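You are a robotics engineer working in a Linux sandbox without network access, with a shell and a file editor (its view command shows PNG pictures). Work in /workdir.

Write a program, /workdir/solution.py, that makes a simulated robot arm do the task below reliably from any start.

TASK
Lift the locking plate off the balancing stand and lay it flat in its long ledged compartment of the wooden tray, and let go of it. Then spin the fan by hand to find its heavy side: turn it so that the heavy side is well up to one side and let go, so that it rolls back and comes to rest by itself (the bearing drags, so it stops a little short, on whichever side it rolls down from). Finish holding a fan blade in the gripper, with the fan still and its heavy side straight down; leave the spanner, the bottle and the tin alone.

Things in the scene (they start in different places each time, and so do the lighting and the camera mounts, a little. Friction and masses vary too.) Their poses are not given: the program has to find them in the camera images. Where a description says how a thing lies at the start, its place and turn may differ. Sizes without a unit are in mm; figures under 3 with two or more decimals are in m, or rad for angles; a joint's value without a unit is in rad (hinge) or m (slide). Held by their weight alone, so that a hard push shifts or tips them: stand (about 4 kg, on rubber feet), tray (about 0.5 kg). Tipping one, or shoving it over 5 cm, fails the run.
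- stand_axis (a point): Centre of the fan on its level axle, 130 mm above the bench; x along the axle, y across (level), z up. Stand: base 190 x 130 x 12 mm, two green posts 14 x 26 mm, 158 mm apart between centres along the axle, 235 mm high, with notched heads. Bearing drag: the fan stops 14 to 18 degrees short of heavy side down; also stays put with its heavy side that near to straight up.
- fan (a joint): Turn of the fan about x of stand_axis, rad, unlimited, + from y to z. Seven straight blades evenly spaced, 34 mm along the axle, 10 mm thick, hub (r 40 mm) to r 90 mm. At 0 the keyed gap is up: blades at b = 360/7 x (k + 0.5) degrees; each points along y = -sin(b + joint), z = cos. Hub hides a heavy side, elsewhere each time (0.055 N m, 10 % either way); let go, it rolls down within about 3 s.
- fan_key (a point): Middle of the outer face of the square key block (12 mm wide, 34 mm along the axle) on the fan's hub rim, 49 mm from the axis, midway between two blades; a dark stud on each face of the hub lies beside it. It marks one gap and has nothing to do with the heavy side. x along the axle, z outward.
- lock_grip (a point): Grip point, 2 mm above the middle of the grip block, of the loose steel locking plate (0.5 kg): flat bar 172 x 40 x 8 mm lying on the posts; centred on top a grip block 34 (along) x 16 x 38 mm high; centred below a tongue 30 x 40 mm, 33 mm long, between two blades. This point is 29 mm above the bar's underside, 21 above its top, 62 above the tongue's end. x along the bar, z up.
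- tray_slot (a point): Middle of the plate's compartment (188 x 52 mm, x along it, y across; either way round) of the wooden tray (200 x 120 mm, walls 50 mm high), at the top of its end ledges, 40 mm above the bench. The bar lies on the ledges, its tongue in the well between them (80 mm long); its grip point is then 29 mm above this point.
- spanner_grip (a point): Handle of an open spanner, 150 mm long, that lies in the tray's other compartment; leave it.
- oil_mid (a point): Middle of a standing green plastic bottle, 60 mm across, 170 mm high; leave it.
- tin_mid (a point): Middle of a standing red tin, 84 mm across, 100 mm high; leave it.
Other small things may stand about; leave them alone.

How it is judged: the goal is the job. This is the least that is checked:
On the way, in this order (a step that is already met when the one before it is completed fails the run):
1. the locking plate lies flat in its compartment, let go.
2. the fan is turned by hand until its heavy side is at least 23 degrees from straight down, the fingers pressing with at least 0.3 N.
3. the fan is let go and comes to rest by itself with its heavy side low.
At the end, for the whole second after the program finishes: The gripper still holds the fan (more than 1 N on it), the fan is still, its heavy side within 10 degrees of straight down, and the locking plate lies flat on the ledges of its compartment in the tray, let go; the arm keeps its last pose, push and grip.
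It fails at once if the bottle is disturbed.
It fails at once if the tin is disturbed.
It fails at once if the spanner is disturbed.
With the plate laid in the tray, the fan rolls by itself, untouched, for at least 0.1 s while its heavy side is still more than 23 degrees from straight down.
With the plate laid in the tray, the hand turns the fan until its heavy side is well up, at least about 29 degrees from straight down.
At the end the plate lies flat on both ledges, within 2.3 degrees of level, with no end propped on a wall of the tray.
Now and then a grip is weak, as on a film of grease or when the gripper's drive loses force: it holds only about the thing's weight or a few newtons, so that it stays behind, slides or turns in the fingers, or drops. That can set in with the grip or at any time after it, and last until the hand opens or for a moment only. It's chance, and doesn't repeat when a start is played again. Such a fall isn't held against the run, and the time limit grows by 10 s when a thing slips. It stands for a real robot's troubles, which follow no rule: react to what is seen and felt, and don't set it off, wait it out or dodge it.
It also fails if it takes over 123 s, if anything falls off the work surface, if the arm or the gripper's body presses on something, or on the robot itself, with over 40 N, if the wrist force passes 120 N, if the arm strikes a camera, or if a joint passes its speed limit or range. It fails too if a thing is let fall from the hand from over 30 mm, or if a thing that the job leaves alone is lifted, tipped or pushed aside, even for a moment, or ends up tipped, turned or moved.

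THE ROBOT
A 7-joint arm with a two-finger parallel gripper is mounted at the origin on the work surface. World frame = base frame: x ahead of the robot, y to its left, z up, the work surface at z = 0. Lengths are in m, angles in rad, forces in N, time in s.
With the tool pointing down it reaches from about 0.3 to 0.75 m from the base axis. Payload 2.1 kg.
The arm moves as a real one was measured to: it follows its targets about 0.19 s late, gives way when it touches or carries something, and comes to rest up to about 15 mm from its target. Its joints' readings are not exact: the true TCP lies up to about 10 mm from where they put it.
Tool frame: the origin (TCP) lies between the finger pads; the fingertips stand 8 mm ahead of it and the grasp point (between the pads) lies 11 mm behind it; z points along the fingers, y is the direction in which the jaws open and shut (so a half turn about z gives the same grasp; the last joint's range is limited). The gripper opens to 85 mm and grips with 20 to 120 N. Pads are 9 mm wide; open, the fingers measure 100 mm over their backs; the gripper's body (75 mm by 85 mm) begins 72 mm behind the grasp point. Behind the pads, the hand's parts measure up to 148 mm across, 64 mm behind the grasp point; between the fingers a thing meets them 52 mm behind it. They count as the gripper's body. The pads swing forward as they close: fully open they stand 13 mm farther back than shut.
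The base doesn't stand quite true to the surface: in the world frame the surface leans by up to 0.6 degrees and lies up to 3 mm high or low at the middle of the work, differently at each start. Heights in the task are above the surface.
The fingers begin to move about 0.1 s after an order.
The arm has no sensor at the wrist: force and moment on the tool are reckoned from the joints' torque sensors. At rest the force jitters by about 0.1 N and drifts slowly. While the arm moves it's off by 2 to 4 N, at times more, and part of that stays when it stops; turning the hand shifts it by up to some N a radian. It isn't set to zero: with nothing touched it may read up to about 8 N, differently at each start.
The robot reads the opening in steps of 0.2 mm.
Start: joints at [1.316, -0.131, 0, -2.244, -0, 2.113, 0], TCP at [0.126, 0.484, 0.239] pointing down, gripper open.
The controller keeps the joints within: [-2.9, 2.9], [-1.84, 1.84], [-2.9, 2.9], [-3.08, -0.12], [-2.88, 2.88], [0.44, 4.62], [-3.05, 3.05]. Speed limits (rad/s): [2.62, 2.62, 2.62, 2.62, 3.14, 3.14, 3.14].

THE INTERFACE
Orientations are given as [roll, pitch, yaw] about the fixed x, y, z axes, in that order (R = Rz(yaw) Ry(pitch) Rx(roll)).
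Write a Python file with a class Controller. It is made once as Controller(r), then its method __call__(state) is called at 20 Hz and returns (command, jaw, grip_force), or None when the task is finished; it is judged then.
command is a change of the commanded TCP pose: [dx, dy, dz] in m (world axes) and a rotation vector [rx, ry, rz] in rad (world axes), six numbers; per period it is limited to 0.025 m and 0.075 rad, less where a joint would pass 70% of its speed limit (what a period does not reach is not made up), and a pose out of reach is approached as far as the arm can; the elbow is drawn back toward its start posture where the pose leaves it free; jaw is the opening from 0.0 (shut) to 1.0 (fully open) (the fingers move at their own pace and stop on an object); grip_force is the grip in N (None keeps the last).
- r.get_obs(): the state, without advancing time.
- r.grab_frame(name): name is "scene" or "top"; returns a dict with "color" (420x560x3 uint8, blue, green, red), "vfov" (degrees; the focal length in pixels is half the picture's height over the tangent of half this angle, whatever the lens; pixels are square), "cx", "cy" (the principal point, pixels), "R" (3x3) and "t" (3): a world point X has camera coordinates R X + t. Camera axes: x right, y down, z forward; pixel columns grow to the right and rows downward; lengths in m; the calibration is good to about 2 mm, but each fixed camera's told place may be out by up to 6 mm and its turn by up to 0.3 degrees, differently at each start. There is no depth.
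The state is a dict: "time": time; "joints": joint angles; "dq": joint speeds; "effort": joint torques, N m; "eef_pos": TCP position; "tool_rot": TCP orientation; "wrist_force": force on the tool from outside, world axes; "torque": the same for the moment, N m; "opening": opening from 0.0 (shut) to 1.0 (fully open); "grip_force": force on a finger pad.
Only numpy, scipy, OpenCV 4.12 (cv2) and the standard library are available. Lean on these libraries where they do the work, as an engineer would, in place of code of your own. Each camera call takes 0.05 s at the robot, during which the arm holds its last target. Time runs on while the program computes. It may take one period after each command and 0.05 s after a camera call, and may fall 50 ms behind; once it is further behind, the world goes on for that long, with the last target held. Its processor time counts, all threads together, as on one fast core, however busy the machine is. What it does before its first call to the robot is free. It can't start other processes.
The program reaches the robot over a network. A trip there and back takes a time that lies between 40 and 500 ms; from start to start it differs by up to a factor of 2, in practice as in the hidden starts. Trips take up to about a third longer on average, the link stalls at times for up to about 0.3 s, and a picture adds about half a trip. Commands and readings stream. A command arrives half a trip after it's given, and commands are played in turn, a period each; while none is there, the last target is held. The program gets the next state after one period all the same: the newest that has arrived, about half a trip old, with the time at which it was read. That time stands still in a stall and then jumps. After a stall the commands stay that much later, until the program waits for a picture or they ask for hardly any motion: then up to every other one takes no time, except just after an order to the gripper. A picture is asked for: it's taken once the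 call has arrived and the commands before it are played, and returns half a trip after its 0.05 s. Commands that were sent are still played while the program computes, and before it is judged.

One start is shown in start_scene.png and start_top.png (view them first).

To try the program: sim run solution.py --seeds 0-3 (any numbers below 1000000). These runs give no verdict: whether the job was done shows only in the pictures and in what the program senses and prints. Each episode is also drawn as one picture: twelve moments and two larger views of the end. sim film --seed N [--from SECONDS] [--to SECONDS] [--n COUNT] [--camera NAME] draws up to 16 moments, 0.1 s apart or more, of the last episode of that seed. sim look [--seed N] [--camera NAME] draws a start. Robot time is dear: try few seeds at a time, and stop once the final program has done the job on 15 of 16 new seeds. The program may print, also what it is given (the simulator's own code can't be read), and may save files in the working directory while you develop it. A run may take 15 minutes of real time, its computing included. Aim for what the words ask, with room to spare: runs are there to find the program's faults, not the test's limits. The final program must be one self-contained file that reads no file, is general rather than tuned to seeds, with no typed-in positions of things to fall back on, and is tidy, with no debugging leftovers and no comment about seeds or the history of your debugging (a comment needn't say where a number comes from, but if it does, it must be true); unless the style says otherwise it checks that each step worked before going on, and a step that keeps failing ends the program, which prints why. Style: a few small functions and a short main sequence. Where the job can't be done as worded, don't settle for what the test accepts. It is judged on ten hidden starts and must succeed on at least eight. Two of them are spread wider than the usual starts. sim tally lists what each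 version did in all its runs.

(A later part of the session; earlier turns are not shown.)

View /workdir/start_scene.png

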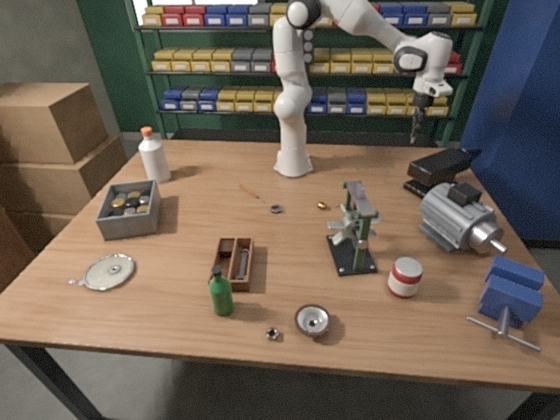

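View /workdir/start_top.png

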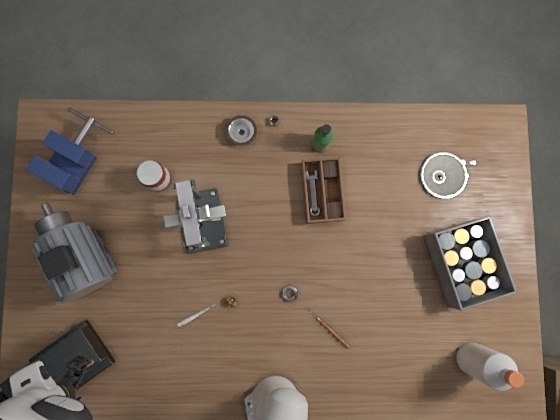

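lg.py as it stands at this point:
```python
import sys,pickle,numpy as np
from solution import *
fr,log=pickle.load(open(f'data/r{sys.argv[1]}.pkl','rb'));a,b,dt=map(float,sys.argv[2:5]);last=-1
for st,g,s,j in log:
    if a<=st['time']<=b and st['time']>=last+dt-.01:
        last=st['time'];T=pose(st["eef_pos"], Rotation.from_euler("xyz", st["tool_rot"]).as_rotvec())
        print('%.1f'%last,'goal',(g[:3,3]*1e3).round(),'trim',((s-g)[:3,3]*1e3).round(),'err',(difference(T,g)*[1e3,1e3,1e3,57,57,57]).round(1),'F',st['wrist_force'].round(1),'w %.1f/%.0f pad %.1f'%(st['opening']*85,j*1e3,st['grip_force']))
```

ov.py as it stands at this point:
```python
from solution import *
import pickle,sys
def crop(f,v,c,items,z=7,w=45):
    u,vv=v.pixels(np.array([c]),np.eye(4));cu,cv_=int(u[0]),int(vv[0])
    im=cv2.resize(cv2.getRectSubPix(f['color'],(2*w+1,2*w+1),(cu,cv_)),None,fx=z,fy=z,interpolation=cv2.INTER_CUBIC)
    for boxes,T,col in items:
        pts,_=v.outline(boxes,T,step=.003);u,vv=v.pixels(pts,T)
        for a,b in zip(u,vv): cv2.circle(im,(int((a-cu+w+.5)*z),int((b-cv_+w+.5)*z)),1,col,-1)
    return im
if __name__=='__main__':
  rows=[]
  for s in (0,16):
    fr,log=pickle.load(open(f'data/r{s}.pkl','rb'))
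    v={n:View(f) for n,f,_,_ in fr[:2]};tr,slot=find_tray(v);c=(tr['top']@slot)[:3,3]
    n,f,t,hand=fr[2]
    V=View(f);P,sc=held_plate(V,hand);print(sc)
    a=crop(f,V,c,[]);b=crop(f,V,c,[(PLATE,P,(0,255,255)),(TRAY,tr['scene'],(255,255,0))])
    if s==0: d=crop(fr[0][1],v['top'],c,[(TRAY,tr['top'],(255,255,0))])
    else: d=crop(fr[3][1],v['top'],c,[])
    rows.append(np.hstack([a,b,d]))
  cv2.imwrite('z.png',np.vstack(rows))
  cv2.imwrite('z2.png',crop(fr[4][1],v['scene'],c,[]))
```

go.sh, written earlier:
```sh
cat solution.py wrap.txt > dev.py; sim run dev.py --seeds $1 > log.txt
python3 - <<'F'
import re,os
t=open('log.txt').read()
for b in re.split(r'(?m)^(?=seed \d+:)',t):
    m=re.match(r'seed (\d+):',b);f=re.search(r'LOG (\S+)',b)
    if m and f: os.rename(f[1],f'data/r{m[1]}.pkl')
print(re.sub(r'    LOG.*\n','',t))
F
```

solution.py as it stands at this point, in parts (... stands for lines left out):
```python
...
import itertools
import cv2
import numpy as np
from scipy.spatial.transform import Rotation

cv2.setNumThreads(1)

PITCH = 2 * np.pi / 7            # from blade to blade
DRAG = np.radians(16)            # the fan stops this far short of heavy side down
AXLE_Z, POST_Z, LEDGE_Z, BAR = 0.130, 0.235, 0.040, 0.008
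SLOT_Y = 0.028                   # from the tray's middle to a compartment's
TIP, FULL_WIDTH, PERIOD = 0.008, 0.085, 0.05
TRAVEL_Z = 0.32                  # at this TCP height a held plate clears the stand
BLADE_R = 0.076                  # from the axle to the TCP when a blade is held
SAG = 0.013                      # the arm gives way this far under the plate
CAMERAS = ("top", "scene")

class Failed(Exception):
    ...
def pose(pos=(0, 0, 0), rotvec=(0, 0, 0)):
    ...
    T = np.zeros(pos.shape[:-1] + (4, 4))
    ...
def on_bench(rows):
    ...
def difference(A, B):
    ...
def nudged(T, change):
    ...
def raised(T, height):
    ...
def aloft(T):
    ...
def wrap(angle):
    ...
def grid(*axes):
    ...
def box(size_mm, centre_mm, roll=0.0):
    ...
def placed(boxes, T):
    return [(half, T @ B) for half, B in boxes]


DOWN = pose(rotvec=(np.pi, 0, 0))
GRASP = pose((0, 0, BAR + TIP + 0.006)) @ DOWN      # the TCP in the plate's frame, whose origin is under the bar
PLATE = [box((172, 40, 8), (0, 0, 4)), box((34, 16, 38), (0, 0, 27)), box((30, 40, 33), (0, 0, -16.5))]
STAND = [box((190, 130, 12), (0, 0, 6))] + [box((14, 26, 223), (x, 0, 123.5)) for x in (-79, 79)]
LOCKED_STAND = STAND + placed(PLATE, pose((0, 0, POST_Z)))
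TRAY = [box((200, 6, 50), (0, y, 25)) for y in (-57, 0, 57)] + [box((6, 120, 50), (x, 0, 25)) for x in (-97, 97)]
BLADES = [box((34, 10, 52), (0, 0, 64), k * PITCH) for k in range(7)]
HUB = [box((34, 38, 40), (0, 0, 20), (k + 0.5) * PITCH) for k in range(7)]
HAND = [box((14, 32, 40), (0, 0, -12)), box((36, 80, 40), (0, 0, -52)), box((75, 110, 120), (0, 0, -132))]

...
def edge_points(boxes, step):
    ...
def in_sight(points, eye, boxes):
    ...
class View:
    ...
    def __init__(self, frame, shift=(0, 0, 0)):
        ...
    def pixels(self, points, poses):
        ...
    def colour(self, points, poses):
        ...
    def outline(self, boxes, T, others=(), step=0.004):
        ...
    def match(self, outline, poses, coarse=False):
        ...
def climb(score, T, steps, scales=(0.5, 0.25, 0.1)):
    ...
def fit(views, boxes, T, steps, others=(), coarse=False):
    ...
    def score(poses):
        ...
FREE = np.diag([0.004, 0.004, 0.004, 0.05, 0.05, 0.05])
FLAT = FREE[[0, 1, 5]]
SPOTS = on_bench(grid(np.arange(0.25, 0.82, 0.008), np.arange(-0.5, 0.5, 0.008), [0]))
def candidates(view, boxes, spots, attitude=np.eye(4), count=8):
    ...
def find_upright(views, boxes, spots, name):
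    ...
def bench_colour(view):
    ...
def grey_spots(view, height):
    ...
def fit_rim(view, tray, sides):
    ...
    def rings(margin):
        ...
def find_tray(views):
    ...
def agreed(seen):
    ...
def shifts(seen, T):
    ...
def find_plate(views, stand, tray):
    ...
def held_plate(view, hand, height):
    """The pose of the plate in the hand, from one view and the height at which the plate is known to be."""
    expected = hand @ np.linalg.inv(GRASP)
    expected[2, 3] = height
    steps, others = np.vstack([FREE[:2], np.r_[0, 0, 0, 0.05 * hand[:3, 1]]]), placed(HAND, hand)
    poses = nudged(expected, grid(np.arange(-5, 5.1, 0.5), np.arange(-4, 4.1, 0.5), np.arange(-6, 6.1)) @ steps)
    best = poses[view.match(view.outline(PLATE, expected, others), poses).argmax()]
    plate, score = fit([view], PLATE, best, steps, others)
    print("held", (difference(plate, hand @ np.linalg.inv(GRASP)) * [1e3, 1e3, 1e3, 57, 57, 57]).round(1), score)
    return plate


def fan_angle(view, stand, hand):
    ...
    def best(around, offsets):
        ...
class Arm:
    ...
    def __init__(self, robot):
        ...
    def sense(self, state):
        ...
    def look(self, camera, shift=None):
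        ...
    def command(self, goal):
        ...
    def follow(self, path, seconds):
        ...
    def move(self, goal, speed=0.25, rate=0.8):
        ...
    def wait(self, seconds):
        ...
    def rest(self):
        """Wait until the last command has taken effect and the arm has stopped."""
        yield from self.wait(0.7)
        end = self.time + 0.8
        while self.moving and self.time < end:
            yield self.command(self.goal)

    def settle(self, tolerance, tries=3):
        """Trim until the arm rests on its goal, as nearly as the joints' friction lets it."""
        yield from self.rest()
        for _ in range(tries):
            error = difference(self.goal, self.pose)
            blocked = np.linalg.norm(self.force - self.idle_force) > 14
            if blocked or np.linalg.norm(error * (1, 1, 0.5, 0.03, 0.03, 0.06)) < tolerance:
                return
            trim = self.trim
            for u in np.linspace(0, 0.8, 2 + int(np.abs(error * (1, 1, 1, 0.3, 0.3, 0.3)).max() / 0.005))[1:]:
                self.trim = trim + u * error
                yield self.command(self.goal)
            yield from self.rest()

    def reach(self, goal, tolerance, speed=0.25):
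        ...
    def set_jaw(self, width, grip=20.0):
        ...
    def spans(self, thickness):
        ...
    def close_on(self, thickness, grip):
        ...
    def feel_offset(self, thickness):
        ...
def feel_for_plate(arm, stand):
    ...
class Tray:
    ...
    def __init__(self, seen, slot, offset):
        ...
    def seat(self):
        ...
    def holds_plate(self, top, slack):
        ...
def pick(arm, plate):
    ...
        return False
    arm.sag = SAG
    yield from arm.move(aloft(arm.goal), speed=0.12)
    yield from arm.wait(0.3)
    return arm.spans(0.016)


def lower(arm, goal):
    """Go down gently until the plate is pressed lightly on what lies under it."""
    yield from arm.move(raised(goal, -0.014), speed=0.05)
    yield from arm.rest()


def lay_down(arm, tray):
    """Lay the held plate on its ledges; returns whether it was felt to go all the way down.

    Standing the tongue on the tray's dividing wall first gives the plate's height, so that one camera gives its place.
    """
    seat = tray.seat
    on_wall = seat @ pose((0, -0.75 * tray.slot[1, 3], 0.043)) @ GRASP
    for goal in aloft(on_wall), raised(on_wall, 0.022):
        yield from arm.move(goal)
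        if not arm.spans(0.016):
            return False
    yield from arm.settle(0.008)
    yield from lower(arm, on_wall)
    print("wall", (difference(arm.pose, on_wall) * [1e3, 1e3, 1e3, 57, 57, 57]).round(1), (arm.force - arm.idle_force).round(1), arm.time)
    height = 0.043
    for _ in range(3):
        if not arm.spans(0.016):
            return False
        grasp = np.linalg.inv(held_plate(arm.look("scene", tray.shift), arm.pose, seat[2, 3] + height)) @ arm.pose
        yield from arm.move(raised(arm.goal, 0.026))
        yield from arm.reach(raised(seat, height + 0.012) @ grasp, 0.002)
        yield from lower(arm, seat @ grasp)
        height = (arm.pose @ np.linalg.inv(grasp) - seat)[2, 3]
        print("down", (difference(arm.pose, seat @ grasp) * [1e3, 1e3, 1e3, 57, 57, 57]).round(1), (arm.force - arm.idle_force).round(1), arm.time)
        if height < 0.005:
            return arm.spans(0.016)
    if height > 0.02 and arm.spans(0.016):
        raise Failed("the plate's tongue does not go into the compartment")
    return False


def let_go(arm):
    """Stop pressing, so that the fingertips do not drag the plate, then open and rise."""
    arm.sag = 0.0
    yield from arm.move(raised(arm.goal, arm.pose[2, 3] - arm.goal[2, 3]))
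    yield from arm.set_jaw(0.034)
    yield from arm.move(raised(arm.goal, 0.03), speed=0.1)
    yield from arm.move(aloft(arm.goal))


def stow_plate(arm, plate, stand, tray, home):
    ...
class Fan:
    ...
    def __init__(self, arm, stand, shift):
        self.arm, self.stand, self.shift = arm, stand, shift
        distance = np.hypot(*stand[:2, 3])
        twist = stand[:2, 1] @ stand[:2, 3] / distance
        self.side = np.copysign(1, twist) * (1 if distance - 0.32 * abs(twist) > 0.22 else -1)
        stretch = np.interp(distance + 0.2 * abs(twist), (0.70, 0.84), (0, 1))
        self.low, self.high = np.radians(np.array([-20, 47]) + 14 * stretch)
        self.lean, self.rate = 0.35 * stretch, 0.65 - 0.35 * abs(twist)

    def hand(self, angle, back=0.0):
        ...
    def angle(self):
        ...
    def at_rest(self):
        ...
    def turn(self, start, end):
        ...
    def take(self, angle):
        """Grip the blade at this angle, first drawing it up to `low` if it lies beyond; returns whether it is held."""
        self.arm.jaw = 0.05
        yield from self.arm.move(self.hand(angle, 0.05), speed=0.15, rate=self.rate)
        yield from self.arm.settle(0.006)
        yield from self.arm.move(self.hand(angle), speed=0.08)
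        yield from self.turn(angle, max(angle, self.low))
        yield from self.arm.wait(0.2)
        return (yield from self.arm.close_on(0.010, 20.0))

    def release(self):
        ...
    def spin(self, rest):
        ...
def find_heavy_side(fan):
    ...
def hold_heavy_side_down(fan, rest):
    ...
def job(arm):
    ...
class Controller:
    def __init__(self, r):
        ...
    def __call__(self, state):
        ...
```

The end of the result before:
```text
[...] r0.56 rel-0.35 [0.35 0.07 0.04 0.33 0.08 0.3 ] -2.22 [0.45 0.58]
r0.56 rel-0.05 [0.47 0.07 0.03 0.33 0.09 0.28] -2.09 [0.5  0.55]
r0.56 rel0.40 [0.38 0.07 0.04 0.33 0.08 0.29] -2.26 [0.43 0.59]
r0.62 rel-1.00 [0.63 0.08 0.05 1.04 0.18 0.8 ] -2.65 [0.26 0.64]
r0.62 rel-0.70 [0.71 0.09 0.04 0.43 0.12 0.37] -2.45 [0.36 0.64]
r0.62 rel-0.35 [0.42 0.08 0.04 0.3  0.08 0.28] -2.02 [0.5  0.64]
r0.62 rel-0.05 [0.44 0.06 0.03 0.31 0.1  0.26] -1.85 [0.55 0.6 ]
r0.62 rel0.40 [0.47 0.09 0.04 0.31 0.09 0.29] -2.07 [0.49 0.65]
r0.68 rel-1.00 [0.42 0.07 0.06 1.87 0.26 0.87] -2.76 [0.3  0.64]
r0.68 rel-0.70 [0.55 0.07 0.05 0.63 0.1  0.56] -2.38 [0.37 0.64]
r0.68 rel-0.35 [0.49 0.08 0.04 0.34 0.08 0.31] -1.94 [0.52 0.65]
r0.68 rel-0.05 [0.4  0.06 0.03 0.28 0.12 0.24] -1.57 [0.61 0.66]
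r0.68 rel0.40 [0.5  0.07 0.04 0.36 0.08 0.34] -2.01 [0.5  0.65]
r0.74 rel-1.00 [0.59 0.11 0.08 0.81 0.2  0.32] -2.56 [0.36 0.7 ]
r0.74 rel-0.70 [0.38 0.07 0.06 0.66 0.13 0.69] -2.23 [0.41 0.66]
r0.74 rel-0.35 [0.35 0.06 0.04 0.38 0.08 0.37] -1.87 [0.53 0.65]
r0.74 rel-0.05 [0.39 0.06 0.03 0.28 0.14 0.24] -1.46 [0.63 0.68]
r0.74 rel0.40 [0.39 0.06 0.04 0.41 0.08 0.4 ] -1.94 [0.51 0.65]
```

```bash
cd /workdir; sed -i 's/self.lean, self.rate = 0.35 \* stretch/self.lean, self.rate = 0.18 * stretch/; s/self.hand(angle, 0.05), speed=0.15/self.hand(angle, 0.05), speed=0.11/' solution.py; sed -i 's/\[.15,.08,1/[.11,.08,1/' kin2.py; OMP_NUM_THREADS=1 python3 kin2.py | tail -20
```

```text
r0.56 rel-1.00 [0.71 0.1  0.04 0.42 0.31 0.32] -2.8 [0.25 0.64]
r0.56 rel-0.70 [0.56 0.09 0.04 0.32 0.14 0.3 ] -2.52 [0.35 0.63]
r0.56 rel-0.35 [0.31 0.07 0.04 0.33 0.08 0.3 ] -2.22 [0.45 0.58]
r0.56 rel-0.05 [0.37 0.07 0.03 0.33 0.09 0.28] -2.09 [0.5  0.55]
r0.56 rel0.40 [0.35 0.07 0.04 0.33 0.08 0.29] -2.26 [0.43 0.59]
r0.62 rel-1.00 [0.7  0.09 0.05 0.62 0.17 0.51] -2.65 [0.28 0.65]
r0.62 rel-0.70 [0.53 0.09 0.05 0.37 0.11 0.34] -2.41 [0.38 0.65]
r0.62 rel-0.35 [0.37 0.08 0.04 0.3  0.08 0.28] -2.02 [0.5  0.64]
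r0.62 rel-0.05 [0.35 0.06 0.03 0.31 0.1  0.26] -1.85 [0.55 0.6 ]
r0.62 rel0.40 [0.42 0.09 0.04 0.31 0.09 0.29] -2.07 [0.49 0.65]
r0.68 rel-1.00 [0.57 0.08 0.06 0.76 0.14 0.68] -2.53 [0.31 0.67]
r0.68 rel-0.70 [0.48 0.08 0.05 0.44 0.09 0.4 ] -2.3 [0.4  0.66]
r0.68 rel-0.35 [0.36 0.08 0.04 0.31 0.08 0.28] -1.87 [0.54 0.66]
r0.68 rel-0.05 [0.32 0.06 0.03 0.28 0.12 0.24] -1.57 [0.61 0.66]
r0.68 rel0.40 [0.38 0.09 0.04 0.32 0.08 0.31] -1.94 [0.52 0.67]
r0.74 rel-1.00 [1.98 1.89 0.11 0.25 0.12 0.28] -1.19 [0.37 0.73]
r0.74 rel-0.70 [0.59 0.1  0.07 0.43 0.09 0.43] -2.15 [0.45 0.7 ]
r0.74 rel-0.35 [0.34 0.09 0.04 0.3  0.08 0.29] -1.73 [0.57 0.68]
r0.74 rel-0.05 [0.26 0.07 0.03 0.25 0.17 0.22] -1.35 [0.65 0.7 ]
r0.74 rel0.40 [0.34 0.08 0.05 0.31 0.08 0.32] -1.81 [0.55 0.68]
```

```bash
cd /workdir; bash go.sh 11,7,1,4
```

```text
seed 11: ran (89.79 s, 0.88 s of it while the program computed)
  peaks (forces smoothed over 0.04 s; joint_speed as a share of its limit): {'wrist_N': 13.07, 'joint_speed': 0.44}
  printed:
    stand [0.53  0.091 0.002] [9.6 1.5 2.3] [ -2.3  -3.  235. ] 21.2
    wall [ 2.6  7.6  3.8  1.7  0.8 -0.3] [-3.1  0.3  4.2] 30.075
    held [-3.4  3.6 -3.8  0.  -1.1 -0. ] 2.4965498
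    down [ 5.2 -2.7  1.1 -0.2 -0.1  0.1] [-3.   1.   1.8] 37.3333
    tray moved [0.  0.4 0.  0.  0.  0. ]
    laid [ 6.4 -2.7  0.   0.   0.  -0.7] 3.072988 0.013302436
      fan 41.8 13.7 1.07
      fan 43.0 13.7 1.08
      fan 60.8 -6.0 1.07
      fan 61.6 -5.1 1.06
      fan 75.9 -6.0 1.08
      fan 76.7 -6.0 1.07
      fan 86.9 -23.1 0.9
    Done: the plate is in the tray and the fan is held with its heavy side down.
seed 7: ran (76.7 s, 0.78 s of it while the program computed)
  peaks (forces smoothed over 0.04 s; joint_speed as a share of its limit): {'wrist_N': 15.84, 'joint_speed': 0.35}
  printed:
    stand [0.706 0.17  0.01 ] [12.5  3.3 10.3] [ -2.6  -4.  235. ] 18.65
    wall [-2.5  3.3 -6.3  0.7  0.9 -0.6] [-0.6 -3.1 -1.4] 28.3583
    held [ 7.4  5.4  6.3 -0.8 -2.4 -0. ] 1.2750857
    down [ 2.7  0.6  1.7  0.1  0.4 -0.1] [-2.6 -0.6  2.3] 33.3583
    tray moved [0.  0.6 0.  0.  0.  0. ]
    laid [ 6.7  0.9  0.   0.   0.  -1. ] 2.7700038 0.004267844
      fan 38.0 14.6 1.29
      fan 38.9 14.6 1.29
      fan 53.7 -4.7 1.46
      fan 54.5 -4.3 1.46
      fan 66.0 -4.3 1.48
      fan 66.8 -4.3 1.46
      fan 74.0 -20.1 1.28
    Done: the plate is in the tray and the fan is held with its heavy side down.
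seed 1: ran (87.46 s, 0.85 s of it while the program computed)
  peaks (forces smoothed over 0.04 s; joint_speed as a share of its limit): {'wrist_N': 14.29, 'joint_speed': 0.46}
  printed:
    stand [0.638 0.19  0.006] [12.3 -5.2  5.8] [ -3.7  -1.1 235. ] 18.2417
    wall [-1.6  2.7 -0.9  0.7  0.6 -0.5] [-4.2  1.5  0.2] 28.2083
    held [8.6 6.  0.9 0.  0.  0. ] 2.4808867
    down [-9.1  5.1  7.6  0.4  1.1  0.1] [-4.9  1.7  5.4] 34.275
    held [ 8.   6.   0.8  0.5  1.3 -0. ] 2.4267316
    down [-4.5  1.9  1.6 -0.2 -0.1  0. ] [-4.   2.3  6.5] 39.3583
    tray moved [1.  0.  0.  0.  0.  0.3]
    laid [-2.6 -0.4  0.   0.   0.   0. ] 2.861423 0.008617715
      fan 44.2 23.1 1.18
      fan 45.2 22.7 1.2
      fan 61.5 0.0 1.45
      fan 62.3 0.0 1.44
      fan 74.8 0.0 1.44
      fan 75.6 0.0 1.42
      fan 84.6 -14.6 1.34
    Done: the plate is in the tray and the fan is held with its heavy side down.
seed 4: ran (76.03 s, 0.87 s of it while the program computed)
  peaks (forces smoothed over 0.04 s; joint_speed as a share of its limit): {'wrist_N': 15.85, 'joint_speed': 0.35}
  printed:
    stand [0.657 0.252 0.009] [13.   1.4  8.9] [-2.80e+00 -1.00e-01  2.35e+02] 18.525
    wall [-1.1  0.1 -2.2 -0.6  0.7 -1.2] [-0.3  2.9  2.1] 29.0833
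    held [-3.6  3.   2.2  0.1  2.8 -0. ] 1.5334285
    down [-2.8  1.4  2.6 -0.4 -0.   0.1] [-0.9  3.5  6.7] 34.1083
    tray moved [0.4 0.4 0.  0.  0.  0.3]
    laid [ 4.   0.1  0.   0.   0.  -0.4] 2.6010587 0.040800925
      fan 38.8 21.4 1.13
      fan 39.6 21.0 1.12
      fan 52.8 -7.7 1.4
      fan 53.7 -7.7 1.39
      fan 65.5 -7.7 1.37
      fan 66.3 -7.7 1.4
      fan 73.3 -23.1 1.24
    Done: the plate is in the tray and the fan is held with its heavy side down.
seed 1 drawn, picture: /workdir/pics/film_33_1.png
seed 4 drawn, picture: /workdir/pics/film_33_4.png
seed 7 drawn, picture: /workdir/pics/film_33_7.png
seed 11 drawn, picture: /workdir/pics/film_33_11.png
4 run
```

```bash
cd /workdir; python3 lg.py 1 27 42 .3 | cut -c1-120;echo; python3 lg.py 4 29 37 .3|cut -c1-120; cat > t6.py <<'E'
from ov import *
rows=[]
for s in map(int,sys.argv[1:]):
    fr,log=pickle.load(open(f'data/r{s}.pkl','rb'))
    v={n:View(f) for n,f,_,_ in fr[:2]};tr,slot=find_tray(v);seat=tr['scene']@slot;c=seat[:3,3]+[0,0,.03]
    n,f,t,hand=fr[2];V=View(f)
    H=seat@pose((0,.021,.043))@GRASP;H[:3,:3]=hand[:3,:3]
    P=held_plate(V,H,.083)
    n,g,_,_=[x for x in fr[2:] if x[0]=='top'][0];G=View(g);L,_=fit([G],PLATE,tr['top']@slot,FLAT)
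    rim=[box((188,52,0),(0,y,50)) for y in(-28,28)]
    rows.append(np.hstack([crop(f,V,c,[],w=38),crop(f,V,c,[(PLATE,P,(0,255,255)),(rim,tr['scene'],(255,255,0))],w=38),crop(g,G,c,[(PLATE,L,(0,255,255)),(rim,tr['top'],(255,255,0))],w=38)]))
cv2.imwrite('z.png',np.vstack(rows))
E
python3 t6.py 4 7 1
```

View /workdir/z.png

```text
27.0 goal [ 573. -278.   97.] trim [ 0.  0. 13.] err [-3.2  3.3 13.6  0.5  1.1 -0.4] F [-3.2 -1.9 -5.2] w 12.9/0 pad 98.
27.3 goal [ 573. -278.   97.] trim [ 0.  0. 13.] err [-2.   2.9 13.2  0.5  0.8 -0.4] F [-4.2 -1.9 -1.3] w 12.9/0 pad 98.
27.6 goal [ 573. -278.   97.] trim [ 0.  0. 13.] err [-1.9  2.8 13.1  0.6  0.8 -0.5] F [-4.4 -2.1 -1. ] w 12.9/0 pad 98.
27.9 goal [ 573. -278.   97.] trim [ 0.  0. 13.] err [-1.7  2.7 13.2  0.7  0.7 -0.5] F [-4.4 -2.  -0.9] w 12.9/0 pad 98.
28.2 goal [ 573. -278.   98.] trim [ 0.  0. 13.] err [-1.6  2.7 11.9  0.7  0.6 -0.5] F [-4.2 -2.1 -0.9] w 12.9/0 pad 98.
28.8 goal [ 573. -278.  102.] trim [ 0.  0. 13.] err [-1.4  2.7  8.3  0.8  0.6 -0.6] F [-4.2 -2.4 -1. ] w 12.9/0 pad 98.
29.1 goal [ 572. -279.  123.] trim [ 0.  0. 13.] err [ -0.6   4.  -12.8   0.8   0.6  -0.6] F [-4.3 -2.4 -1. ] w 12.9/0 p
29.4 goal [ 556. -303.  122.] trim [ 0.  0. 13.] err [ 15.8  28.7 -11.1   0.8   0.5  -0.5] F [-3.8 -2.4 -6.5] w 12.9/0 p
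29.7 goal [ 556. -303.  122.] trim [ 0.  0. 13.] err [16.4 22.9 -2.4  0.6 -0.3 -0.8] F [-2.4 -0.5 -5.8] w 12.9/0 pad 98.
30.0 goal [ 556. -303.  122.] trim [ 0.  0. 13.] err [ 4.5 -0.5 -1.7  0.5 -0.3 -1.2] F [-3.3 -1.9 -5.6] w 12.9/0 pad 98.
30.4 goal [ 556. -303.  122.] trim [-2. -0. 14.] err [ 5.2  0.9 -1.7  0.6 -0.4 -1. ] F [-3.8 -1.8 -5.8] w 12.9/0 pad 98.
30.7 goal [ 556. -303.  122.] trim [-4. -1. 14.] err [ 5.3  1.2 -1.8  0.6 -0.4 -1. ] F [-3.7 -1.7 -5.9] w 12.9/0 pad 98.
31.0 goal [ 556. -303.  122.] trim [-4. -1. 14.] err [ 4.2 -0.2 -1.5  0.2 -0.1 -0.5] F [-3.  -1.4 -6. ] w 12.9/0 pad 98.
31.4 goal [ 556. -303.  122.] trim [-7. -0. 15.] err [ 4.  -0.6 -0.9  0.1 -0.  -0.3] F [-3.2 -1.5 -6.3] w 12.9/0 pad 98.
31.7 goal [ 556. -303.  122.] trim [-7. -0. 15.] err [ 3.  -0.3 -0.8  0.   0.1 -0.1] F [-3.2 -1.5 -6.1] w 12.9/0 pad 98.
31.9 goal [ 556. -303.  122.] trim [-7. -0. 15.] err [ 0.9  0.1  0.2  0.   0.1 -0. ] F [-3.3 -1.5 -6.5] w 12.9/0 pad 98.
32.2 goal [ 556. -303.  116.] trim [-7. -0. 15.] err [ 0.8  0.3  5.9  0.   0.1 -0. ] F [-3.3 -1.7 -6.4] w 12.9/0 pad 98.
32.5 goal [ 556. -303.  101.] trim [-7. -0. 15.] err [ 0.6  0.4 21.3  0.   0.1  0. ] F [-3.4 -1.8 -6.2] w 12.9/0 pad 98.
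32.9 goal [ 556. -303.   77.] trim [-7. -0. 15.] err [-4.2  2.9 39.5  0.4  0.7  0. ] F [-3.  -2.4 -4.7] w 12.9/0 pad 98.
33.2 goal [ 556. -303.   61.] trim [-7. -0. 15.] err [-8.7  5.3 43.8  0.5  1.   0. ] F [-4.4 -2.3 -3.5] w 12.9/0 pad 98.
33.5 goal [ 556. -303.   53.] trim [-7. -0. 15.] err [-9.5  5.5 30.6  0.5  1.1  0. ] F [-4.5 -1.9 -4.3] w 12.9/0 pad 98.
33.9 goal [ 556. -303.   53.] trim [-7. -0. 15.] err [-9.   5.1 21.6  0.4  1.1  0.1] F [-4.7 -1.9  4.1] w 12.9/0 pad 99.
34.1 goal [ 556. -303.   53.] trim [-7. -0. 15.] err [-9.   5.2 21.6  0.4  1.1  0.1] F [-4.9 -1.9  4.1] w 12.9/0 pad 99.
34.9 goal [ 556. -303.   58.] trim [-7. -0. 15.] err [-9.   5.2 16.7  0.4  1.1  0.1] F [-4.9 -2.   4.3] w 12.9/0 pad 99.
35.2 goal [ 556. -303.   80.] trim [-7. -0. 15.] err [-9.   5.1 -5.1  0.4  1.2  0.1] F [-4.8 -2.   4.2] w 12.9/0 pad 99.
35.5 goal [ 556. -303.   86.] trim [-7. -0. 15.] err [ -8.5   4.4 -10.    0.9   2.2   0.1] F [-5.1 -2.5 -3.8] w 12.9/0 p
35.8 goal [ 556. -303.   86.] trim [-7. -0. 15.] err [-6.5  3.3 -4.7  0.7  1.8  0.1] F [-5.5 -2.1 -6.5] w 12.9/0 pad 98.
36.1 goal [ 556. -303.   86.] trim [-6. -1. 14.] err [-4.1  1.8  2.3  0.4  1.2  0.1] F [-5.1 -2.  -6. ] w 12.9/0 pad 98.
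36.4 goal [ 556. -303.   86.] trim [-4. -2. 13.] err [-4.7  2.2  1.7  0.4  1.3  0.1] F [-4.9 -2.1 -5.6] w 12.9/0 pad 98.
36.7 goal [ 556. -303.   86.] trim [-4. -2. 13.] err [-2.4  0.7  0.9  0.1  0.5  0. ] F [-5.1 -2.  -4.7] w 12.9/0 pad 98.
37.0 goal [ 556. -303.   86.] trim [-2. -2. 13.] err [-2.4  0.7  0.3  0.   0.5  0. ] F [-4.9 -2.3 -4.5] w 12.9/0 pad 98.
37.4 goal [ 556. -303.   86.] trim [-2. -2. 13.] err [-2.   0.6  0.4  0.   0.4  0.1] F [-5.1 -2.1 -4.7] w 12.9/0 pad 98.
37.7 goal [ 556. -303.   86.] trim [-2. -2. 13.] err [-0.8  0.   1.  -0.1  0.1  0. ] F [-5.  -2.  -5.1] w 12.9/0 pad 98.
38.0 goal [ 556. -303.   75.] trim [-2. -2. 13.] err [-0.8  0.1 11.7 -0.1  0.1  0. ] F [-5.  -2.  -5.1] w 12.9/0 pad 98.
38.3 goal [ 556. -303.   59.] trim [-2. -2. 13.] err [-1.1  0.2 27.3 -0.1  0.1  0. ] F [-4.3 -2.4 -4.7] w 12.9/0 pad 98.
38.6 goal [ 556. -303.   53.] trim [-2. -2. 13.] err [-4.   1.7 25.4 -0.2 -0.   0. ] F [-3.2 -2.5 -3.7] w 12.9/0 pad 98.
38.9 goal [ 556. -303.   53.] trim [-2. -2. 13.] err [-4.5  1.9 15.6 -0.2 -0.1  0. ] F [-4.3 -1.2  5.5] w 12.9/0 pad 99.
39.2 goal [ 556. -303.   53.] trim [-2. -2. 13.] err [-4.5  1.9 15.7 -0.2 -0.1  0. ] F [-3.9 -1.3  5.4] w 12.9/0 pad 99.
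39.6 goal [ 556. -303.   67.] trim [-2. -2.  0.] err [-4.5  1.9  1.1 -0.2 -0.1  0. ] F [-4.  -1.3  5.4] w 12.9/0 pad 99.
39.9 goal [ 556. -303.   68.] trim [-2. -2.  0.] err [-4.4  1.8 -0.4 -0.2 -0.1  0. ] F [-4.  -1.4  7.7] w 12.9/34 pad 99
40.2 goal [ 556. -303.   68.] trim [-2. -2.  0.] err [-3.6  1.4  0.2 -0.3 -0.3  0. ] F [-3.8 -1.7 -0.2] w 23.7/34 pad 0.
40.5 goal [ 556. -303.   74.] trim [-2. -2.  0.] err [-2.4  0.9 -4.6 -0.4 -0.5  0.1] F [-4.6 -1.4 -0.5] w 34.0/34 pad 0.
40.8 goal [ 556. -303.   96.] trim [-2. -2.  0.] err [ -2.4   0.9 -27.   -0.4  -0.5   0. ] F [-4.6 -1.4 -0.5] w 34.0/34 
41.1 goal [ 556. -303.  116.] trim [-2. -2.  0.] err [ -2.    0.7 -45.9  -0.5  -0.6   0. ] F [-4.6 -1.5 -1.5] w 34.0/34 
41.4 goal [ 556. -303.  193.] trim [-2. -2.  0.] err [   2.3   -1.5 -106.2   -1.    -1.6    0. ] F [-4.6 -1.5 -1.4] w 34
41.7 goal [ 556. -303.  282.] trim [-2. -2.  0.] err [ 2.500e+00 -1.100e+00 -1.695e+02 -9.000e-01 -1.400e+00  1.000e-01]

29.0 goal [ 517. -125.  100.] trim [ 3. -1. 15.] err [-1.1  0.1 11.8 -0.6  0.7 -1.2] F [-4.9  1.7  1. ] w 12.9/0 pad 99.
29.5 goal [ 517. -125.  105.] trim [ 3. -1. 15.] err [-1.1  0.   6.9 -0.5  0.7 -1.3] F [-5.2  1.8  1.4] w 12.9/0 pad 99.
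29.8 goal [ 517. -126.  126.] trim [ 3. -1. 15.] err [ -1.3   1.6 -14.   -0.5   0.9  -1.3] F [-5.1  1.7  0.6] w 12.9/0 p
30.1 goal [ 519. -148.  124.] trim [ 3. -1. 15.] err [-0.3 24.3 -6.6 -0.5  3.  -1.2] F [-3.8  2.6 -6.6] w 12.9/0 pad 98.
30.4 goal [ 519. -148.  124.] trim [ 3. -1. 15.] err [ 1.5  4.2  1.7 -0.8  1.5 -1. ] F [-2.7  3.4 -7.1] w 12.9/0 pad 98.
30.7 goal [ 519. -148.  124.] trim [ 3. -1. 15.] err [ 0.5 -3.2  2.  -0.9  1.3 -1.1] F [-3.1  5.1 -7.2] w 12.9/0 pad 98.
31.1 goal [ 519. -148.  124.] trim [ 3.  2. 13.] err [ 0.7 -2.7  2.1 -0.9  1.3 -1. ] F [-3.3  4.8 -7.4] w 12.9/0 pad 98.
31.4 goal [ 519. -148.  124.] trim [ 3.  2. 13.] err [ 2.4 -0.9  0.3 -0.6  0.6 -0.3] F [-3.7  3.2 -6.7] w 12.9/0 pad 98.
31.6 goal [ 519. -148.  124.] trim [ 3.  2. 13.] err [ 1.5 -0.5 -1.2 -0.5  0.5 -0. ] F [-3.6  2.6 -6.2] w 12.9/0 pad 98.
32.0 goal [ 519. -148.  114.] trim [ 3.  2. 13.] err [ 1.6 -0.4  8.8 -0.5  0.5 -0. ] F [-3.7  2.5 -6.3] w 12.9/0 pad 98.
32.3 goal [ 519. -148.   96.] trim [ 3.  2. 13.] err [ 1.  -0.1 24.7 -0.5  0.3  0. ] F [-3.7  2.4 -6.4] w 12.9/0 pad 98.
32.6 goal [ 519. -148.   76.] trim [ 3.  2. 13.] err [-2.3  1.  35.9 -0.5  0.1  0. ] F [-3.6  2.8 -6.3] w 12.9/0 pad 98.
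32.9 goal [ 519. -148.   61.] trim [ 3.  2. 13.] err [-3.5  1.5 31.6 -0.5  0.1  0.1] F [-4.6  2.4 -4.9] w 12.9/0 pad 98.
33.2 goal [ 519. -148.   55.] trim [ 3.  2. 13.] err [-3.4  1.5 18.1 -0.4  0.1  0.1] F [-3.6  2.2 -2.4] w 12.9/0 pad 98.
33.5 goal [ 519. -148.   55.] trim [ 3.  2. 13.] err [-2.8  1.4 16.6 -0.5  0.   0.1] F [-5.8  2.7  5.4] w 12.9/0 pad 99.
33.8 goal [ 519. -148.   55.] trim [ 3.  2. 13.] err [-2.8  1.4 16.6 -0.4 -0.   0.1] F [-5.7  2.5  5.6] w 12.9/0 pad 99.
34.1 goal [ 519. -148.   56.] trim [3. 2. 0.] err [-2.8  1.4 15.5 -0.4 -0.   0.1] F [-5.6  2.5  5.6] w 12.9/0 pad 99.9
34.4 goal [ 519. -148.   71.] trim [3. 2. 0.] err [-2.8  1.3 -0.  -0.4 -0.   0.1] F [-5.6  2.5  5.7] w 12.9/34 pad 99.9
34.7 goal [ 519. -148.   71.] trim [3. 2. 0.] err [-2.2  1.  -0.1 -0.4 -0.1  0.1] F [-7.1  2.8  5.8] w 12.9/34 pad 99.9
35.0 goal [ 519. -148.   71.] trim [3. 2. 0.] err [ 0.3  0.8  0.6 -0.5 -0.6  0.1] F [-4.8  2.  -1.8] w 34.0/34 pad 0.0
35.3 goal [ 519. -148.   77.] trim [3. 2. 0.] err [ 0.4  0.8 -4.5 -0.5 -0.7  0.1] F [-4.9  2.  -1.7] w 34.0/34 pad 0.0
35.6 goal [ 519. -148.   99.] trim [3. 2. 0.] err [  0.4   0.8 -26.9  -0.5  -0.7   0.1] F [-4.9  2.  -1.8] w 34.0/34 pad
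35.9 goal [ 519. -148.  128.] trim [3. 2. 0.] err [  4.2  -0.5 -46.7  -0.7  -1.4   0.1] F [-4.8  2.5 -2.6] w 34.0/34 pad
36.2 goal [ 519. -148.  226.] trim [3. 2. 0.] err [ 5.100e+00 -5.000e-01 -1.268e+02 -8.000e-01 -1.700e+00  1.000e-01] F 
36.6 goal [ 519. -148.  303.] trim [3. 2. 0.] err [ 8.500e+00 -8.000e-01 -1.354e+02 -4.000e-01 -1.400e+00  1.000e-01] F 
36.9 goal [ 520. -145.  320.] trim [3. 2. 0.] err [  6.4  -3.6 -58.1  -0.3  -1.9   0.2] F [-3.   2.  -1.8] w 34.0/34 pad
held [-9.   2.4 -0.   0.2  4.8 -0.1] 1.5231024
held [ 9.   9.6 -0.   0.2  0.7  0. ] 1.2411556
held [ 6.6  9.  -0.   0.1  0.3  0. ] 2.49535
```

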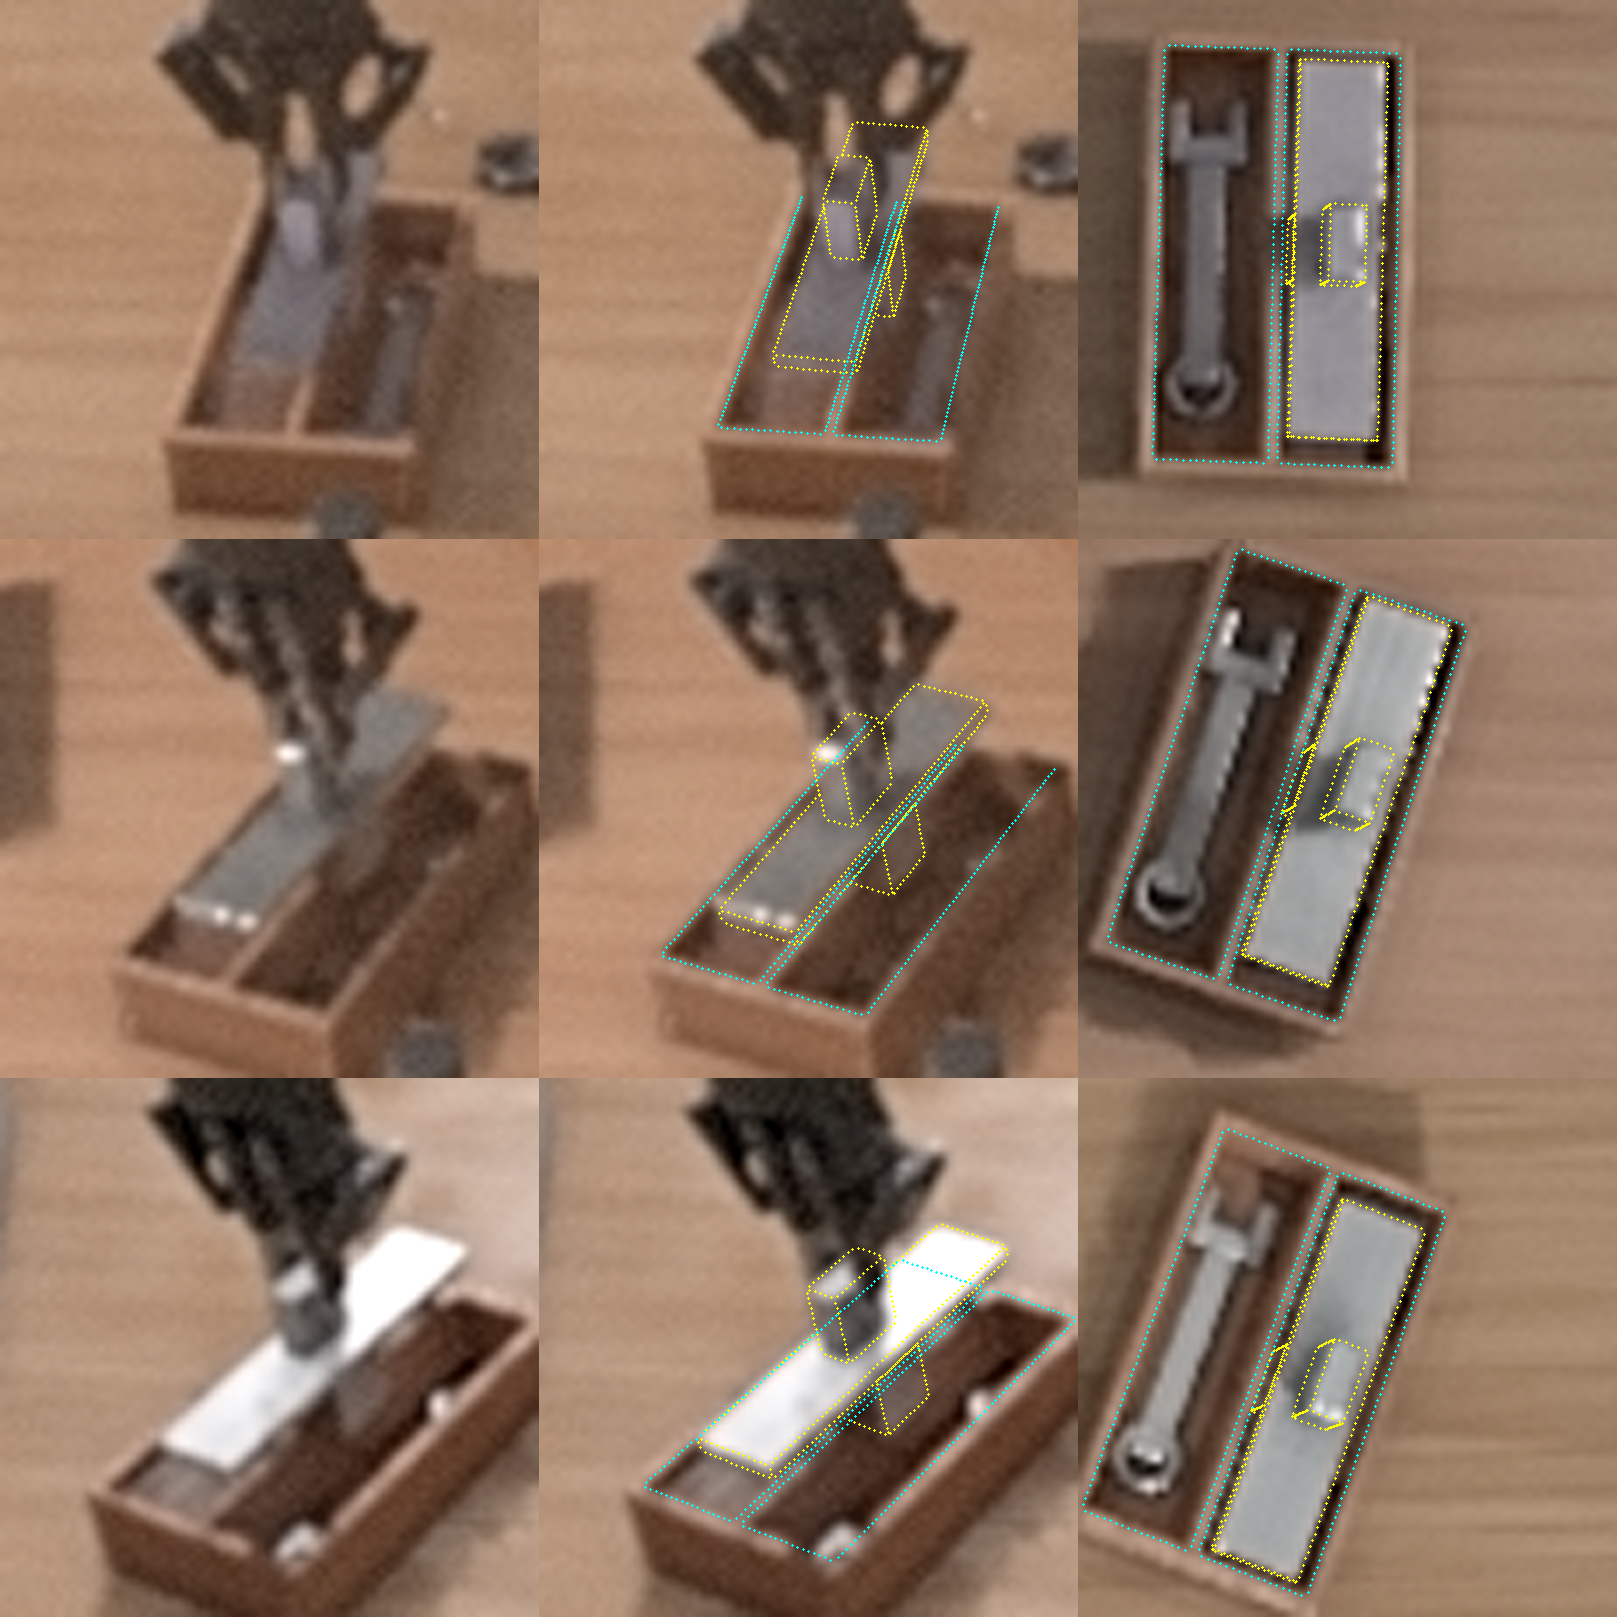

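```bash
cd /workdir; cat > t7.py <<'E'
from ov import *
TOPF=box((172,40,0),(0,0,8))
for s in map(int,sys.argv[1:]):
    fr,log=pickle.load(open(f'data/r{s}.pkl','rb'))
    v={n:View(f) for n,f,_,_ in fr[:2]};tr,slot=find_tray(v);seat=tr['scene']@slot
    n,f,t,hand=fr[2];V=View(f)
    n,g,tt,_=[x for x in fr[2:] if x[0]=='top'][0];G=View(g);L,_=fit([G],PLATE,tr['top']@slot,FLAT)
    laid=(np.linalg.inv(tr['top']@slot)@L)[:2,3]
    down=[l[0]['eef_pos'] for l in log if l[0]['time']<tt and l[3]==0][-1]
    true=laid+((hand[:3,3]-down)@seat[:3,:3])[:2];h=hand[2,3]-down[2];out=[]
    for model in(PLATE,[TOPF]+PLATE[1:],[TOPF],[TOPF,PLATE[1]]):
        E=seat@pose((0,.021,.043));E[:3,:3]=(hand@DOWN)[:3,:3];oth=placed(HAND,E@GRASP)
        poses=nudged(E,grid(np.arange(-5,5.1,.5),np.arange(-4,4.1,.5))@FREE[:2])
        b=poses[V.match(V.outline(model,E,oth),poses).argmax()];P,sc=fit([V],model,b,FREE[:2],oth)
        out+=[(((np.linalg.inv(seat)@P)[:2,3]-true)*1e3).round(1),round(sc,2)]
    print(s,round(h*1e3,1),*out)
E
python3 t7.py 11 7 1 4
```

```text
11 41.9 [-2.3  0.5] 2.44 [0.1 1.5] 2.78 [1.1 1.3] 3.63 [0.1 1.3] 3.24
7 41.1 [0.  2.8] 1.23 [1.7 2.9] 1.45 [2.3 2.1] 1.89 [1.7 2.7] 1.68
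1 41.5 [-2.8  0.8] 2.5 [-0.1  3. ] 2.71 [-0.1  3. ] 3.41 [-0.1  3. ] 3.15
4 40.1 [-5.4  0.9] 1.5 [-3.2  1.7] 1.65 [1.2 1.8] 1.89 [-1.2  1.4] 1.83
```

```bash
cd /workdir; python3 - <<'E'
t=open('solution.py').read()
def between(a,b,new):
    global t
    i=t.index(a);j=t.index(b,i);t=t[:i]+new+t[j:]
def rep(a,b):
    global t
    assert a in t,a; t=t.replace(a,b)
rep('''STAND = [box((190''','''PLATE_TOP = [box((172, 40, 0), (0, 0, 8)), PLATE[1]]      # the bar's sides mirror the wood and hardly show
STAND = [box((190''')
between('    steps, others = np.vstack([FREE[:2]','    print("held"','''    steps, others = np.vstack([FREE[:2], np.r_[0, 0, 0, 0.05 * hand[:3, 1]]]), placed(HAND, hand)
    moves = grid(np.arange(-5, 5.1, 0.5), np.arange(-4, 4.1, 0.5), np.arange(-6, 6.1))
    poses, turned = nudged(expected, moves @ steps), moves[:, 2] != 0
    # A turn in the fingers looks much like a shift, and is rare, so it must match clearly better.
    best = (view.match(view.outline(PLATE_TOP, expected, others), poses) * np.where(turned, 0.85, 1)).argmax()
    plate, score = fit([view], PLATE_TOP, poses[best], steps if turned[best] else steps[:2], others)
''')
between('    def settle','    def reach','''    def settle(self, tolerance, ignore=np.zeros((0, 3))):
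        """Trim until the arm rests on its goal, as nearly as friction lets it, except in the ignored directions."""
        yield from self.rest()
        for _ in range(3):
            error = difference(self.goal, self.pose)
            error[:3] -= ignore.T @ ignore @ error[:3]
            blocked = np.linalg.norm(self.force - self.idle_force) > 14
            if blocked or np.linalg.norm(error * (1, 1, 0.5, 0.03, 0.03, 0.06)) < tolerance:
                return
            ticks = 1 + int(np.abs(error * (1, 1, 1, 0.3, 0.3, 0.3)).max() / 0.005)
            for _ in range(ticks):
                self.trim += 0.8 * error / ticks
                yield self.command(self.goal)
            yield from self.rest()

    def lower(self, depth, speed):
        """Go straight down, steering against the drift that sets in when the joints begin to slide."""
        for command in self.move(raised(self.goal, -depth), speed):
            yield command
            self.trim += PERIOD * difference(self.goal, self.pose) * (1.1, 1.1, 0, 0.5, 0.5, 0.5)
        yield from self.rest()

''')
between('def lower(arm','def let_go','''def lay_down(arm, tray):
    """Lay the held plate on its ledges; returns whether it was felt to go all the way down.

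    Standing the tongue on the tray's dividing wall first gives the plate's height, so that one camera gives its place.
    """
    seat, height = tray.seat, ON_WALL
    on_wall = seat @ pose((0, -0.75 * tray.slot[1, 3], height)) @ GRASP
    for goal in aloft(on_wall), raised(on_wall, 0.024):
        yield from arm.move(goal)
        if not arm.spans(0.016):
            return False
    yield from arm.settle(0.01)
    yield from arm.lower(0.042, speed=0.05)
    print("wall", (difference(arm.pose, on_wall) * [1e3, 1e3, 1e3, 57, 57, 57]).round(1), (arm.force - arm.idle_force).round(1), arm.time)
    for _ in range(3):
        if not arm.spans(0.016):
            return False
        grasp = np.linalg.inv(held_plate(arm.look("scene", tray.shift), arm.pose, seat[2, 3] + height)) @ arm.pose
        yield from arm.move(raised(arm.goal, arm.pose[2, 3] + 0.014 - arm.goal[2, 3]))
        yield from arm.move(raised(seat, height + 0.014) @ grasp)
        yield from arm.settle(0.002, ignore=seat[:3, [0, 2]].T)
        yield from arm.lower(height + 0.026, speed=0.025)
        height = (arm.pose @ np.linalg.inv(grasp) - seat)[2, 3]
        print("down", (difference(arm.pose, seat @ grasp) * [1e3, 1e3, 1e3, 57, 57, 57]).round(1), (arm.force - arm.idle_force).round(1), arm.time)
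        if height < 0.0045:
            return arm.spans(0.016)
    if height > 0.02 and arm.spans(0.016):
        raise Failed("the plate's tongue does not go into the compartment")
    return False


''')
rep("SLOT_Y = 0.028 ","ON_WALL = 0.0415                 # the plate's height above its seat while its tongue stands on the dividing wall\nSLOT_Y = 0.028 ")
rep('''    yield from arm.move(raised(arm.goal, arm.pose[2, 3] - arm.goal[2, 3]))
''','''    yield from arm.move(raised(arm.goal, arm.pose[2, 3] - arm.goal[2, 3]))
    yield from arm.wait(0.15)
''')
open('solution.py','w').write(t)
E
bash go.sh 1,2,3,18
```

```text
seed 1: ran (82.13 s, 0.78 s of it while the program computed)
  peaks (forces smoothed over 0.04 s; joint_speed as a share of its limit): {'wrist_N': 14.31, 'joint_speed': 0.44}
  printed:
    stand [0.638 0.189 0.006] [11.7 -5.8  5.8] [ -3.   -0.4 235. ] 18.225
    wall [ 0.9  0.6  0.5  0.5  0.  -0.6] [-5.3  2.1  4.2] 28.275
    held [ 9.4  6.  -0.5  0.   0.   0. ] 3.0665662
    down [-4.3  2.  -1.2  0.2  0.3 -0.1] [-5.7  1.6  0.3] 34.1083
    tray moved [1.  0.  0.  0.  0.  0.3]
    laid [-2.4 -1.   0.   0.   0.   0.3] 2.8670912 0.006981556
      fan 39.2 22.3 1.22
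      fan 40.5 22.3 1.22
      fan 56.7 0.0 1.46
      fan 57.5 0.0 1.46
      fan 69.7 0.0 1.45
      fan 70.5 0.0 1.44
      fan 79.3 -14.6 1.39
    Done: the plate is in the tray and the fan is held with its heavy side down.
seed 2: ran (80.23 s, 0.84 s of it while the program computed)
  peaks (forces smoothed over 0.04 s; joint_speed as a share of its limit): {'wrist_N': 14.19, 'joint_speed': 0.35}
  printed:
    stand [0.483 0.214 0.006] [ 4.2 -1.1  6. ] [  2.8   0.6 235. ] 19.95
    wall [ 2.   2.5  0.8  1.2  0.2 -0.3] [-3.5 -0.7  6.8] 29.725
    held [ 6.   6.  -0.8  0.   0.   0. ] 2.0256891
    down [-6.6  1.8  6.3  0.2  0.4  0.5] [-2.5 -1.4  2.5] 35.3833
    held [ 5.   6.  -0.9  0.   0.   0. ] 2.3941827
    down [-3.4  0.7 -1.6  0.3  0.6  0.6] [-1.6 -0.3 -2.3] 39.3917
    tray moved [0.2 0.4 0.  0.  0.  0. ]
    laid [-5.1 -1.7  0.   0.   0.  -0.4] 2.7345862 0.013263605
      fan 44.0 -23.1 1.38
      fan 45.0 -23.1 1.38
      fan 57.0 6.9 1.27
      fan 57.8 6.9 1.25
      fan 70.7 7.3 1.25
      fan 71.5 6.9 1.26
      fan 77.4 -7.7 1.29
    Done: the plate is in the tray and the fan is held with its heavy side down.
seed 3: ran (79.51 s, 0.81 s of it while the program computed)
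  peaks (forces smoothed over 0.04 s; joint_speed as a share of its limit): {'wrist_N': 13.71, 'joint_speed': 0.37}
  printed:
    stand [0.504 0.017 0.003] [4.5 2.4 2.5] [  1.8  -0.9 235. ] 20.1667
    wall [ 1.1  0.3  2.2  0.3  0.1 -0.7] [-2.3  0.4  5.1] 30.2167
    held [-0.4  4.  -2.2  0.   0.   0. ] 2.122081
    down [ 1.   0.  -0.9  0.4  0.1 -0.3] [-0.5 -0.7 -3.2] 35.675
    tray moved [0.4 1.  0.  0.  0.  0. ]
    laid [ 1.6 -0.6  0.   0.   0.  -0.7] 2.8467255 0.025801284
      fan 39.8 0.4 1.1
      fan 40.8 0.4 1.1
      fan 55.1 0.4 1.1
      fan 55.9 0.4 1.1
      fan 68.5 0.4 1.09
      fan 69.3 0.4 1.09
      fan 76.7 -15.0 1.15
    Done: the plate is in the tray and the fan is held with its heavy side down.
seed 18: ran (98.2 s, 0.73 s of it while the program computed)
  peaks (forces smoothed over 0.04 s; joint_speed as a share of its limit): {'wrist_N': 15.86, 'joint_speed': 0.36}
  printed:
    stand [0.688 0.215 0.01 ] [ 1.7  9.4 10.3] [ 1.00e-01 -8.40e+00  2.35e+02] 19.0833
    wall [ 0.6  0.9 -1.6  0.3  0.1 -0.4] [-0.5  0.9  3.8] 28.5833
    held [ 0.  17.   1.6  0.   0.   0. ] 2.768617
    down [ 3.6 -2.3 -1.2  0.   0.3  0. ] [-0.6 -0.6  1.2] 35.8917
    tray moved [0.4 0.4 0.  0.  0.  0. ]
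    laid [ 3.1 -1.7  0.   0.   0.  -1. ] 2.5517528 0.014013737
      fan 41.0 -18.0 1.82
      fan 41.8 -18.0 1.82
      fan 54.5 -17.1 1.75
      fan 55.3 -17.1 1.83
      fan 62.8 -17.1 1.85
      fan 63.6 -17.1 1.84
      fan 74.3 -17.1 1.76
      fan 75.2 -17.1 1.84
      fan 86.5 -17.1 1.77
      fan 87.4 -17.1 1.84
      fan 93.9 23.1 1.61
      fan 95.4 19.3 1.63
    Done: the plate is in the tray and the fan is held with its heavy side down.
seed 1 drawn, picture: /workdir/pics/film_37_1.png
seed 2 drawn, picture: /workdir/pics/film_37_2.png
seed 3 drawn, picture: /workdir/pics/film_37_3.png
seed 18 drawn, picture: /workdir/pics/film_37_18.png
4 run
```

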